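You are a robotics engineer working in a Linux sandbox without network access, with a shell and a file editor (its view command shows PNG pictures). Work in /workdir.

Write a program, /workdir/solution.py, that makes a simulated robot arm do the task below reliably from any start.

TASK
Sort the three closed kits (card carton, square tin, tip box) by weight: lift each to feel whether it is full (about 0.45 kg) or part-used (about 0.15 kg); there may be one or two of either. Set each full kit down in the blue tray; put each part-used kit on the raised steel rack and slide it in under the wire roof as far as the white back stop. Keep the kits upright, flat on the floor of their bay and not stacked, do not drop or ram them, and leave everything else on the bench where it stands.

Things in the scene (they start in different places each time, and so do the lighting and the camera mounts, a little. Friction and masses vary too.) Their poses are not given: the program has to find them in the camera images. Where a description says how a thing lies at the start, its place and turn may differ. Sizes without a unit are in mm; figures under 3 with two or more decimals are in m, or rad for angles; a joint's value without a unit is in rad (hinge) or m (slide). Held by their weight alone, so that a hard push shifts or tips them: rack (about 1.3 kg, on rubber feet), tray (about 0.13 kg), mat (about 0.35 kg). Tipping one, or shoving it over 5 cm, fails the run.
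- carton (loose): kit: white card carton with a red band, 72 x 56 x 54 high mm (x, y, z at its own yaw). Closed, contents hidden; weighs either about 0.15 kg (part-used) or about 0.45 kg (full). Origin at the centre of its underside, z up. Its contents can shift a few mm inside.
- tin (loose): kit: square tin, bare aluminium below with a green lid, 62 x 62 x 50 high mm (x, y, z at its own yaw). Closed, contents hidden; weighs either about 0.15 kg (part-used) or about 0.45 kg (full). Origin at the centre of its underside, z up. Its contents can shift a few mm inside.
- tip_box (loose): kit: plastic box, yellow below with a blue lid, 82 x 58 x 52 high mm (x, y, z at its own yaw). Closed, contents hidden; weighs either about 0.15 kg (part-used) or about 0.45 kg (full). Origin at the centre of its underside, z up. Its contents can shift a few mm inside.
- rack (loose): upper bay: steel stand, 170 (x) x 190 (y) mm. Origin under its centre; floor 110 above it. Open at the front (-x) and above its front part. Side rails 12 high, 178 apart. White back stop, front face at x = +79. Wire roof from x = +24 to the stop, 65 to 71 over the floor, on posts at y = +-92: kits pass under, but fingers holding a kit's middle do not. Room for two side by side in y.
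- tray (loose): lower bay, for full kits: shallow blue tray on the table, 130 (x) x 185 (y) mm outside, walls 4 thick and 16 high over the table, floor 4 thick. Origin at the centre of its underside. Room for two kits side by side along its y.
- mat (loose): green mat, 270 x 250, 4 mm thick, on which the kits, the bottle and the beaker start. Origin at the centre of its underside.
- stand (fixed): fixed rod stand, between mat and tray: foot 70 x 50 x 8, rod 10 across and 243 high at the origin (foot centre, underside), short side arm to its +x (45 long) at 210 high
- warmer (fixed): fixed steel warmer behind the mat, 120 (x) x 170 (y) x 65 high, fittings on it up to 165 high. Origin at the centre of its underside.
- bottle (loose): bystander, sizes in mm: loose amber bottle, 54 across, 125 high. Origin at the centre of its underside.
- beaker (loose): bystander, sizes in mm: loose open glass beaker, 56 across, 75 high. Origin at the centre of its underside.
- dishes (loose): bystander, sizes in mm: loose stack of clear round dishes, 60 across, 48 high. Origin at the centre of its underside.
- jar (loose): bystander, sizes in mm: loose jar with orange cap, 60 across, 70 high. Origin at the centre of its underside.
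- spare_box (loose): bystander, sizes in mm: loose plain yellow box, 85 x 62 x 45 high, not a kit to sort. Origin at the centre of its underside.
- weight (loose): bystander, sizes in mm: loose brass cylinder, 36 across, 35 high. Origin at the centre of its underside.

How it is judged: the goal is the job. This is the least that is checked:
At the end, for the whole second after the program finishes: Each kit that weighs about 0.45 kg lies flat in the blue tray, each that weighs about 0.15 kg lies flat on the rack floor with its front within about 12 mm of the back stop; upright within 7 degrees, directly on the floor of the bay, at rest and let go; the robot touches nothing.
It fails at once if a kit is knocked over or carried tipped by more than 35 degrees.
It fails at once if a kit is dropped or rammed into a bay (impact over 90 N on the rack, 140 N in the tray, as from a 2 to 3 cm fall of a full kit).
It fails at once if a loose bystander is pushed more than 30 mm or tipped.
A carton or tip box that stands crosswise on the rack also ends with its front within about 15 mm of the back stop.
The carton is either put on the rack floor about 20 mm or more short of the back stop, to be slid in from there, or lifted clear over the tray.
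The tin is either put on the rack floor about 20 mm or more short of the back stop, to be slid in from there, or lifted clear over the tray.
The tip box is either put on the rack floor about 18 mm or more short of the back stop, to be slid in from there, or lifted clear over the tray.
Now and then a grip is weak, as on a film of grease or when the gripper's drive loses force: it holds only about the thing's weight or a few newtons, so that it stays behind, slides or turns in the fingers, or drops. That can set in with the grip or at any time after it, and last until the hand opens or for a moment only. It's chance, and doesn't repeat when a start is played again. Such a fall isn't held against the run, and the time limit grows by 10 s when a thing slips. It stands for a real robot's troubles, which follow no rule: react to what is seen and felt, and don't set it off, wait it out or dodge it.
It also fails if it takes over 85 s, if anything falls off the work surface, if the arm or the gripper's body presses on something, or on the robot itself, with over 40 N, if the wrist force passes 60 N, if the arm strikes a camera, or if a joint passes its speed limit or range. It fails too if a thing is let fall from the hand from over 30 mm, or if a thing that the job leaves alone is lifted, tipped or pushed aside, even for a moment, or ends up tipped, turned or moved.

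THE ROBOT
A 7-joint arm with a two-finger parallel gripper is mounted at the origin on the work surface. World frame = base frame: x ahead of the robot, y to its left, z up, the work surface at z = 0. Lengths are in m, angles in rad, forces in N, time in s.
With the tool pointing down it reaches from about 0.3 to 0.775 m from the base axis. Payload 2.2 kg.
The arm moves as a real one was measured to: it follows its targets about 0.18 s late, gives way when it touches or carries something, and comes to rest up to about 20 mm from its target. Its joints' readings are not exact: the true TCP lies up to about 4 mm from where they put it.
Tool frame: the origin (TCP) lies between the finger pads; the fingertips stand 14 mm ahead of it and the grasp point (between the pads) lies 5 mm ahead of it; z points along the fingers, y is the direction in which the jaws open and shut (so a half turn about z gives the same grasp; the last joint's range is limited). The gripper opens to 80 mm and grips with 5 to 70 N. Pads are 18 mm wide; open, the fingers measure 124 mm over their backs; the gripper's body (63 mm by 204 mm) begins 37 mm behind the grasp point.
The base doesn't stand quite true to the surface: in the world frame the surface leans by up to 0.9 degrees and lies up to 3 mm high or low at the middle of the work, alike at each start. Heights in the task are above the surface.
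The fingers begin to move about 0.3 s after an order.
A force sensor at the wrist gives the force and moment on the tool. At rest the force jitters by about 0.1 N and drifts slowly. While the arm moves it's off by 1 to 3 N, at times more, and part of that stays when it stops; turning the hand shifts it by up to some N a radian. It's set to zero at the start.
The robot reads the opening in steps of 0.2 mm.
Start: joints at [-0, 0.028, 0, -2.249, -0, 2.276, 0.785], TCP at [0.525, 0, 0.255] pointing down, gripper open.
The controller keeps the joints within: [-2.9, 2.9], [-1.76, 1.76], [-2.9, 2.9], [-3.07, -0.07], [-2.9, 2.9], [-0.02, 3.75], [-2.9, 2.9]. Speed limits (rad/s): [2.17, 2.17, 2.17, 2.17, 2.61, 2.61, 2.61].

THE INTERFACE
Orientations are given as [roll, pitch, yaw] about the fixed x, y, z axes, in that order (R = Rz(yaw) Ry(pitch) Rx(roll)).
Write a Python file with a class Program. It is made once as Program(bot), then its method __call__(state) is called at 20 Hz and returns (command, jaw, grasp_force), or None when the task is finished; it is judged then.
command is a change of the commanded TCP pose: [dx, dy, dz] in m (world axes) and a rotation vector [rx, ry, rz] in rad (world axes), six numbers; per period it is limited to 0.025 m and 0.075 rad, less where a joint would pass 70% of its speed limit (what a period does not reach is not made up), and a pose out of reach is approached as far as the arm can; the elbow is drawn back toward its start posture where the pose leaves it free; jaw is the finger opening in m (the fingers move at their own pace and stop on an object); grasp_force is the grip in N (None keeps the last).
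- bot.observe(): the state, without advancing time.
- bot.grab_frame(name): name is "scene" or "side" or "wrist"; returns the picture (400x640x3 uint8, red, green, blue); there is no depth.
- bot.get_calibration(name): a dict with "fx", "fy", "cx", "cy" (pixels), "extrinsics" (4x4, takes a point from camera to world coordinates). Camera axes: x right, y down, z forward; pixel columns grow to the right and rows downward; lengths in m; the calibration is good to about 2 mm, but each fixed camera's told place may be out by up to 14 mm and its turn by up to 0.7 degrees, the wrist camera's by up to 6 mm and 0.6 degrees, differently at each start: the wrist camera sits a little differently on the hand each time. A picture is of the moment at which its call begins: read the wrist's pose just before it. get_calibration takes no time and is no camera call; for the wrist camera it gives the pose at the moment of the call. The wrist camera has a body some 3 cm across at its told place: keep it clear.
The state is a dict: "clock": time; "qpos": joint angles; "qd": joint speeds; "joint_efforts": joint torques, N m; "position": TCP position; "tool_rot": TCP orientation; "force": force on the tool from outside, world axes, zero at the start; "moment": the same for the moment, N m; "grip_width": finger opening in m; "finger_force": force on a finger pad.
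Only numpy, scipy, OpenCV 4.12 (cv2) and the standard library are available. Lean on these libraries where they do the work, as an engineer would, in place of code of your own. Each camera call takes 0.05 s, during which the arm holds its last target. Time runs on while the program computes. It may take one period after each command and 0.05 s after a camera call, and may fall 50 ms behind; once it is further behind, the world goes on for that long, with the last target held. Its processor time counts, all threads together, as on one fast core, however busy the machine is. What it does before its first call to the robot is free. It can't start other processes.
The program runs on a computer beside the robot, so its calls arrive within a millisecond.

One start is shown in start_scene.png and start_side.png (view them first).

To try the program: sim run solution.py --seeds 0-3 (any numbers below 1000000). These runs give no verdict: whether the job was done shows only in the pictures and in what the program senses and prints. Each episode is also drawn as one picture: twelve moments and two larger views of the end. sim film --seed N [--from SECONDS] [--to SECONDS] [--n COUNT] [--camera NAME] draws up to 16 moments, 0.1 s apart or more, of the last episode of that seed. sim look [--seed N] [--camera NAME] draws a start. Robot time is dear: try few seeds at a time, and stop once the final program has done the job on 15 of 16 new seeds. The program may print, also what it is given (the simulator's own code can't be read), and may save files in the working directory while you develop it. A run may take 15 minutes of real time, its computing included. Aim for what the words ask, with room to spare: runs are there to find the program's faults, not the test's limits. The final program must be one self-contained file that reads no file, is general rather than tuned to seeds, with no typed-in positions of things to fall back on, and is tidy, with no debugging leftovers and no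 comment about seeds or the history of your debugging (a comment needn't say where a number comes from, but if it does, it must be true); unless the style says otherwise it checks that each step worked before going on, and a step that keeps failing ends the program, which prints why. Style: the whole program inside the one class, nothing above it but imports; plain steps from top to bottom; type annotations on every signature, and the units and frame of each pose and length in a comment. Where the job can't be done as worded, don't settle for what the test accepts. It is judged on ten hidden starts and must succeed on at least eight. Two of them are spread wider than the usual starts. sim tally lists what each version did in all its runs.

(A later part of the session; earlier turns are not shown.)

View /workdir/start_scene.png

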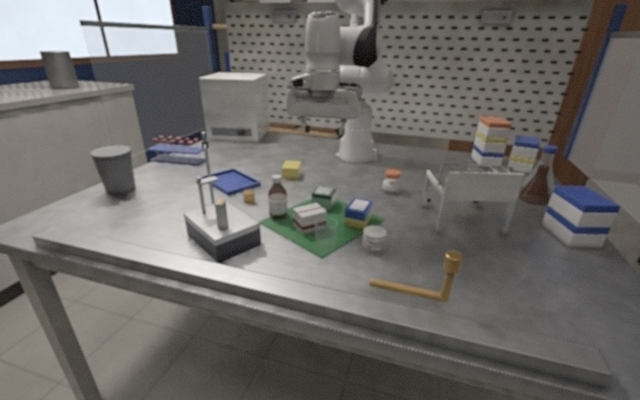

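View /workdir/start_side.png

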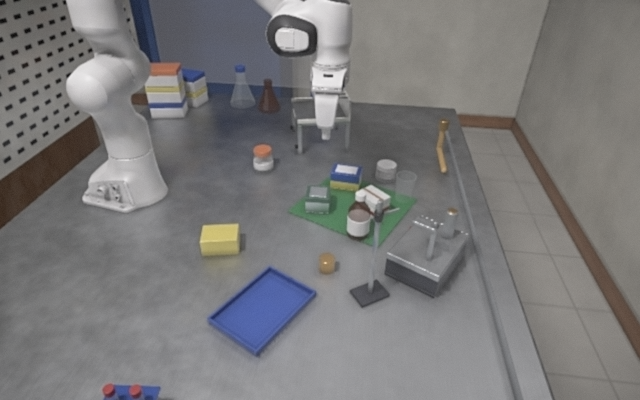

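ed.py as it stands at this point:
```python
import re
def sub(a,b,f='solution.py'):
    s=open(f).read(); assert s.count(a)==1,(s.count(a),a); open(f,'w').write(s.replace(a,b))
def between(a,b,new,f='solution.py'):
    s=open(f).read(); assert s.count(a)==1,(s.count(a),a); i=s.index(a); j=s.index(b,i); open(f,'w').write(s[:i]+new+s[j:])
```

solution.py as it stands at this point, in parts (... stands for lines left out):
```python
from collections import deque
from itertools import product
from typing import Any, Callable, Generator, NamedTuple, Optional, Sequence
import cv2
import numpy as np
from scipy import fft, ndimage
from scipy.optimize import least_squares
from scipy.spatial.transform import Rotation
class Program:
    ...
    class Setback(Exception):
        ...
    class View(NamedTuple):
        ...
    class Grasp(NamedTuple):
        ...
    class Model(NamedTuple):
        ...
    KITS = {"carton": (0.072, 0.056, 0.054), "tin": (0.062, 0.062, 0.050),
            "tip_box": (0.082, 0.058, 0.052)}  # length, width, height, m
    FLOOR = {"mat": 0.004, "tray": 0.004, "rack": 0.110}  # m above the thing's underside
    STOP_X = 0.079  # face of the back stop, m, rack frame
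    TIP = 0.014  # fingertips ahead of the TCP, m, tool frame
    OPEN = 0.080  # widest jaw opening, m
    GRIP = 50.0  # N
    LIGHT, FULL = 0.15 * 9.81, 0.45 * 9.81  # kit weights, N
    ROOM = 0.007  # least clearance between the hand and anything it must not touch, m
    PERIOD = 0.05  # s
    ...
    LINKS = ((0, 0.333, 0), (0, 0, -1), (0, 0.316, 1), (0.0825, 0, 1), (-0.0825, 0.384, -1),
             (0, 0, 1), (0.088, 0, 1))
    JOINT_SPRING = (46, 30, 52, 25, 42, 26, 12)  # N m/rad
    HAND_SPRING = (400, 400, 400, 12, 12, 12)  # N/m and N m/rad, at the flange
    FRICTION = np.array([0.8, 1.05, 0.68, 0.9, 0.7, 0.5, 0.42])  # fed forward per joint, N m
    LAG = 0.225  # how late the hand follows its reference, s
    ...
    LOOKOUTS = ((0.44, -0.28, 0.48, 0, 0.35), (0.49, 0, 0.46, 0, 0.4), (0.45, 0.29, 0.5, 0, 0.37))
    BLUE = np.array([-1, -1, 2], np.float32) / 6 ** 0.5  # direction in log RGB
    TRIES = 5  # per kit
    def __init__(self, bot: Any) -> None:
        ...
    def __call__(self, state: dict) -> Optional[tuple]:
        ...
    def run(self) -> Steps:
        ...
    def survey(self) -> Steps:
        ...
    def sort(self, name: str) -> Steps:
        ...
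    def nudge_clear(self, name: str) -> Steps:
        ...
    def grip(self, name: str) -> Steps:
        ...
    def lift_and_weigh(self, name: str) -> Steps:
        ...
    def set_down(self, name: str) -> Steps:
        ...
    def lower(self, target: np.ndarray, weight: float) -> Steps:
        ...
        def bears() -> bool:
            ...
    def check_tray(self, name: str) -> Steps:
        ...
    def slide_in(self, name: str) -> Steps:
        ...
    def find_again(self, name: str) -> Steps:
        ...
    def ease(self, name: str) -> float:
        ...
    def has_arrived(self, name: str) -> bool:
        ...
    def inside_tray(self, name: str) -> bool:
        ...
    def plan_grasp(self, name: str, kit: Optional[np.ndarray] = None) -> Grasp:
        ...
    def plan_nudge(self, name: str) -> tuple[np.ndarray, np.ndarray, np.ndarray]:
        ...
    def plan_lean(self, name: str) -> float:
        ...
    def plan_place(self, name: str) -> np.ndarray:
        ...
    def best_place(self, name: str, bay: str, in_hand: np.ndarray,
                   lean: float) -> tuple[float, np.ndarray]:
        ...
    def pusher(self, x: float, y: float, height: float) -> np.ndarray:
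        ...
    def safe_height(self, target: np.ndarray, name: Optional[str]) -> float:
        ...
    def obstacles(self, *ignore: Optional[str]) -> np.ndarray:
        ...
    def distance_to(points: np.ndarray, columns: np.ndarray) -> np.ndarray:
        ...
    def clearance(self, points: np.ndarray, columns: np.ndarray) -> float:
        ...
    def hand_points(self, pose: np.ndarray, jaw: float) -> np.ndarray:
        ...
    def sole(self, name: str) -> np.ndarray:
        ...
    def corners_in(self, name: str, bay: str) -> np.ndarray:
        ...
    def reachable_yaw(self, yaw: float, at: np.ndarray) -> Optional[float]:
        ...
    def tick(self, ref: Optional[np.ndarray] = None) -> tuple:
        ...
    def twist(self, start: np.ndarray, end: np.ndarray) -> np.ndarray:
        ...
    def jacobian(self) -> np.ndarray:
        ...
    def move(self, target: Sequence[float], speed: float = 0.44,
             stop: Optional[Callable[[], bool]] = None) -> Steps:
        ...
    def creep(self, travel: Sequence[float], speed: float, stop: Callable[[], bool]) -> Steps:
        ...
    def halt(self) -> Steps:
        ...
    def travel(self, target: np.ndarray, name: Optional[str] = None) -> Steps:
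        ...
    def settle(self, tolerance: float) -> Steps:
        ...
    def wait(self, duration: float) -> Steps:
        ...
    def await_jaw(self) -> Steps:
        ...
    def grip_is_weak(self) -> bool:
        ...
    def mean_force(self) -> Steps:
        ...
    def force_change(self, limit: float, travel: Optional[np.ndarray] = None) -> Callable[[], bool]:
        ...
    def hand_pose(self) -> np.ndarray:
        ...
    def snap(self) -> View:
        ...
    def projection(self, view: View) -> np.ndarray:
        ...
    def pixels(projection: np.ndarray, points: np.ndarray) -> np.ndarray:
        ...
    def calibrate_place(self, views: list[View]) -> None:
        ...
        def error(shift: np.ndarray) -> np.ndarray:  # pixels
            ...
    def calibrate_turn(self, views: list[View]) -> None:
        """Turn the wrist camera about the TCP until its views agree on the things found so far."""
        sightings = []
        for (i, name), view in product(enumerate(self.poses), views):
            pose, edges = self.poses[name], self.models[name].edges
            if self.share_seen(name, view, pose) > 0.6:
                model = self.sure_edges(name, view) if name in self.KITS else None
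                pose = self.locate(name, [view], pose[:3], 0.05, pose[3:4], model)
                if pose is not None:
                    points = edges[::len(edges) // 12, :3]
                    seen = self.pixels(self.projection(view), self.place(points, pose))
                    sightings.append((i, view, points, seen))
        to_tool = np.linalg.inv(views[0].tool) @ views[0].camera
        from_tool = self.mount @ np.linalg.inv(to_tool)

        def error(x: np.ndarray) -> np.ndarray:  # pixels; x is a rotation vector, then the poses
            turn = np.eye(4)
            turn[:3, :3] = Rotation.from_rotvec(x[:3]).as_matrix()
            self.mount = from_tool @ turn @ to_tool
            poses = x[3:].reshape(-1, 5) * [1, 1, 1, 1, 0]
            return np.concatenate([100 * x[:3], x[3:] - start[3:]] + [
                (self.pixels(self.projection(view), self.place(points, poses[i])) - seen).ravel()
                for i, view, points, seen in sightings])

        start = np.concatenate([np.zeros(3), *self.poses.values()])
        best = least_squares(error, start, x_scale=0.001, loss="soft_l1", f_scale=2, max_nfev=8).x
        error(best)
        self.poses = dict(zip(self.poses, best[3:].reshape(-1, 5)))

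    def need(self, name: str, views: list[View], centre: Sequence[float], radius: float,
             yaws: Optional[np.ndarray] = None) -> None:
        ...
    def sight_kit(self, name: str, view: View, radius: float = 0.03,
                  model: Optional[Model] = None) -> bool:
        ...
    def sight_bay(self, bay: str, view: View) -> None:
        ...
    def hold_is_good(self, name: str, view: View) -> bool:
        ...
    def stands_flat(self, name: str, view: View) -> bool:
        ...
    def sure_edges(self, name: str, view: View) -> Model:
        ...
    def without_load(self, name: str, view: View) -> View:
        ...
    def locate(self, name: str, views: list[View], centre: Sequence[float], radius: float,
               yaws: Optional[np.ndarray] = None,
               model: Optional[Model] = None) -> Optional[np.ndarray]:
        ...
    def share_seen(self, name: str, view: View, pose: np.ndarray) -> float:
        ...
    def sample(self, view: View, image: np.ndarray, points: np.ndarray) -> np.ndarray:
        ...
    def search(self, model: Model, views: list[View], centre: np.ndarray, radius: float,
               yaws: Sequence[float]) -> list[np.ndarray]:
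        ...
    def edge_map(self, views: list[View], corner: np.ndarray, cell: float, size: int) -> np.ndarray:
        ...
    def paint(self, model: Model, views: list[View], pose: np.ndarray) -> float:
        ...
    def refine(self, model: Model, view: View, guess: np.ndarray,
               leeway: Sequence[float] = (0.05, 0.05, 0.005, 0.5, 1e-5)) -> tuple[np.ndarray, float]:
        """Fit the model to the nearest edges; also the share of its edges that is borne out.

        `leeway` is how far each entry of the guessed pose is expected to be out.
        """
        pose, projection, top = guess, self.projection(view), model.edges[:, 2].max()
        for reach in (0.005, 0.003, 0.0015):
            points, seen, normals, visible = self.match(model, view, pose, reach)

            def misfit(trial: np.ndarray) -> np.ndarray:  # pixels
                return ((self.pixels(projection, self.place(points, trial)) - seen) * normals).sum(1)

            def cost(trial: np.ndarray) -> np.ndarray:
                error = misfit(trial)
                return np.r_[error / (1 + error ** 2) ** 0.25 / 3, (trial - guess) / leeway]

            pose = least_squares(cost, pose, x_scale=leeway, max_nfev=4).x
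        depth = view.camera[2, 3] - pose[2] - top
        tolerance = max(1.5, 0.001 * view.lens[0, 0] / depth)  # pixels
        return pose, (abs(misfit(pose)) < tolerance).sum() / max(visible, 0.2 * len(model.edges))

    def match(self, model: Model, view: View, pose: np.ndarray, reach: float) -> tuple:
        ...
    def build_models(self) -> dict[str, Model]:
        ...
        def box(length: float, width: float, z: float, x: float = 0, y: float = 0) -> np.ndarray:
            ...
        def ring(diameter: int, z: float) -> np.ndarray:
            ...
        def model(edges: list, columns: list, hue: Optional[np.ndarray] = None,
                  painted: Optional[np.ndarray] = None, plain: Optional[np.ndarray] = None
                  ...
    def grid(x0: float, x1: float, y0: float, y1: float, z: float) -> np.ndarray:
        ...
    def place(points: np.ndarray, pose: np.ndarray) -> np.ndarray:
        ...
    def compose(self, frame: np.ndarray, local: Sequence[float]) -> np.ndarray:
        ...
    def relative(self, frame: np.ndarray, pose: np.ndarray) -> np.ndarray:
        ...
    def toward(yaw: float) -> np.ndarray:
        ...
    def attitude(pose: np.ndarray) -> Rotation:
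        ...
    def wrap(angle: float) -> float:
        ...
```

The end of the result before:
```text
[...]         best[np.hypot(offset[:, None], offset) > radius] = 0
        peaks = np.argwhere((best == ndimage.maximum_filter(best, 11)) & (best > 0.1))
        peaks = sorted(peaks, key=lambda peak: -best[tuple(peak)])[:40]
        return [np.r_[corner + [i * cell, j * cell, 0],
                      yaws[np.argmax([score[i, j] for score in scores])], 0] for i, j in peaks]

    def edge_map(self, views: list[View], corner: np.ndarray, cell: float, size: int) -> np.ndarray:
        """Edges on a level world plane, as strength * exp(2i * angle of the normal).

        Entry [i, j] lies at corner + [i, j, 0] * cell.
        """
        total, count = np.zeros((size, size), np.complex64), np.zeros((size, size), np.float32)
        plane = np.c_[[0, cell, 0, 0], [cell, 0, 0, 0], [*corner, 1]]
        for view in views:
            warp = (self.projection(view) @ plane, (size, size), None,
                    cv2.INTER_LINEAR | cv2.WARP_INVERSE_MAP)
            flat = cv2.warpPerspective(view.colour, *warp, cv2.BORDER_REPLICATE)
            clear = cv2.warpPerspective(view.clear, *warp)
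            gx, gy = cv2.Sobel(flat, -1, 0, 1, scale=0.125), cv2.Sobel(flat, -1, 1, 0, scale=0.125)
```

```bash
cd /workdir && python3 - <<'E'
from ed import *
sub('''1e-5)) -> tuple[np.ndarray, float]:''','''1e-5)
               ) -> tuple[np.ndarray, float]:''')
sub('''                return ((self.pixels(projection, self.place(points, trial)) - seen) * normals).sum(1)''','''                at = self.pixels(projection, self.place(points, trial))
                return ((at - seen) * normals).sum(1)''')
sub('''        error(best)
''','''        error(best)  # leaves the best turn in self.mount
''')
E
cat > fin.sh <<'E'
#!/bin/bash
sim run solution.py --seeds $1 | tee -a final.txt | grep -v -e 'printed:' -e 'drawn, pic' | sed 's/(forces smoothed.*limit)//'
python3 - <<'P'
import glob,os,cv2,numpy as np,re
fs=sorted(glob.glob('pics/film_*'),key=os.path.getmtime); k=fs[-1].split('_')[1]; fs=[f for f in fs if f.split('_')[1]==k]; print(fs)
out=[]
for f in fs:
    im=cv2.imread(f); a=cv2.resize(np.vstack([im[:225,:300],im[450:675,900:]]),(300,450)); out.append(np.hstack([a,im[675:]]))
cv2.imwrite('m.png',np.vstack(out))
P
E
chmod +x fin.sh; rm -f final.txt; md5sum solution.py; ./fin.sh 25-28
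```

View /workdir/m.png

```text
8773d09c02ea59963c7daba9e39b46f9  solution.py
seed 25: ran (53.43 s, 1.93 s of it while the program computed)
  peaks : {'wrist_N': 6.57, 'joint_speed': 0.64}
    tip_box: weighs 1.51 N
    tip_box: 0.001 m from the back stop
    tip_box: in the rack at 21.1 s
    tin: weighs 1.55 N
    tin: -0.008 m from the back stop
    tin: in the rack at 38.6 s
    carton: weighs 4.07 N
    carton: in the tray at 52.1 s
seed 26: ran (65.86 s, 1.66 s of it while the program computed)
  peaks : {'wrist_N': 6.55, 'joint_speed': 0.66}
    tin: weighs 4.14 N
    tin: in the tray at 18.6 s
    tip_box: weighs 1.62 N
    tip_box: 0.000 m from the back stop
    tip_box: in the rack at 35.9 s
    carton: put back: poorly held, or its weight unclear
    carton: weighs 1.21 N
    carton: 0.002 m from the back stop
    carton: in the rack at 64.5 s
seed 27: ran (53.36 s, 2.11 s of it while the program computed)
  peaks : {'wrist_N': 6.04, 'joint_speed': 0.66}
    carton: weighs 4.55 N
    carton: in the tray at 17.8 s
    tin: weighs 5.12 N
    tin: in the tray at 29.1 s
    tip_box: weighs 1.60 N
    tip_box: 0.000 m from the back stop
    tip_box: in the rack at 52.0 s
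seed 28: ran (50.1 s, 1.3 s of it while the program computed)
  peaks : {'wrist_N': 5.7, 'joint_speed': 0.59}
    carton: weighs 1.25 N
    carton: -0.010 m from the back stop
    carton: in the rack at 19.9 s
    tin: weighs 1.70 N
    tin: -0.006 m from the back stop
    tin: in the rack at 36.9 s
    tip_box: weighs 4.69 N
    tip_box: in the tray at 48.8 s
4 run
['pics/film_44_25.png', 'pics/film_44_26.png', 'pics/film_44_27.png', 'pics/film_44_28.png']
```

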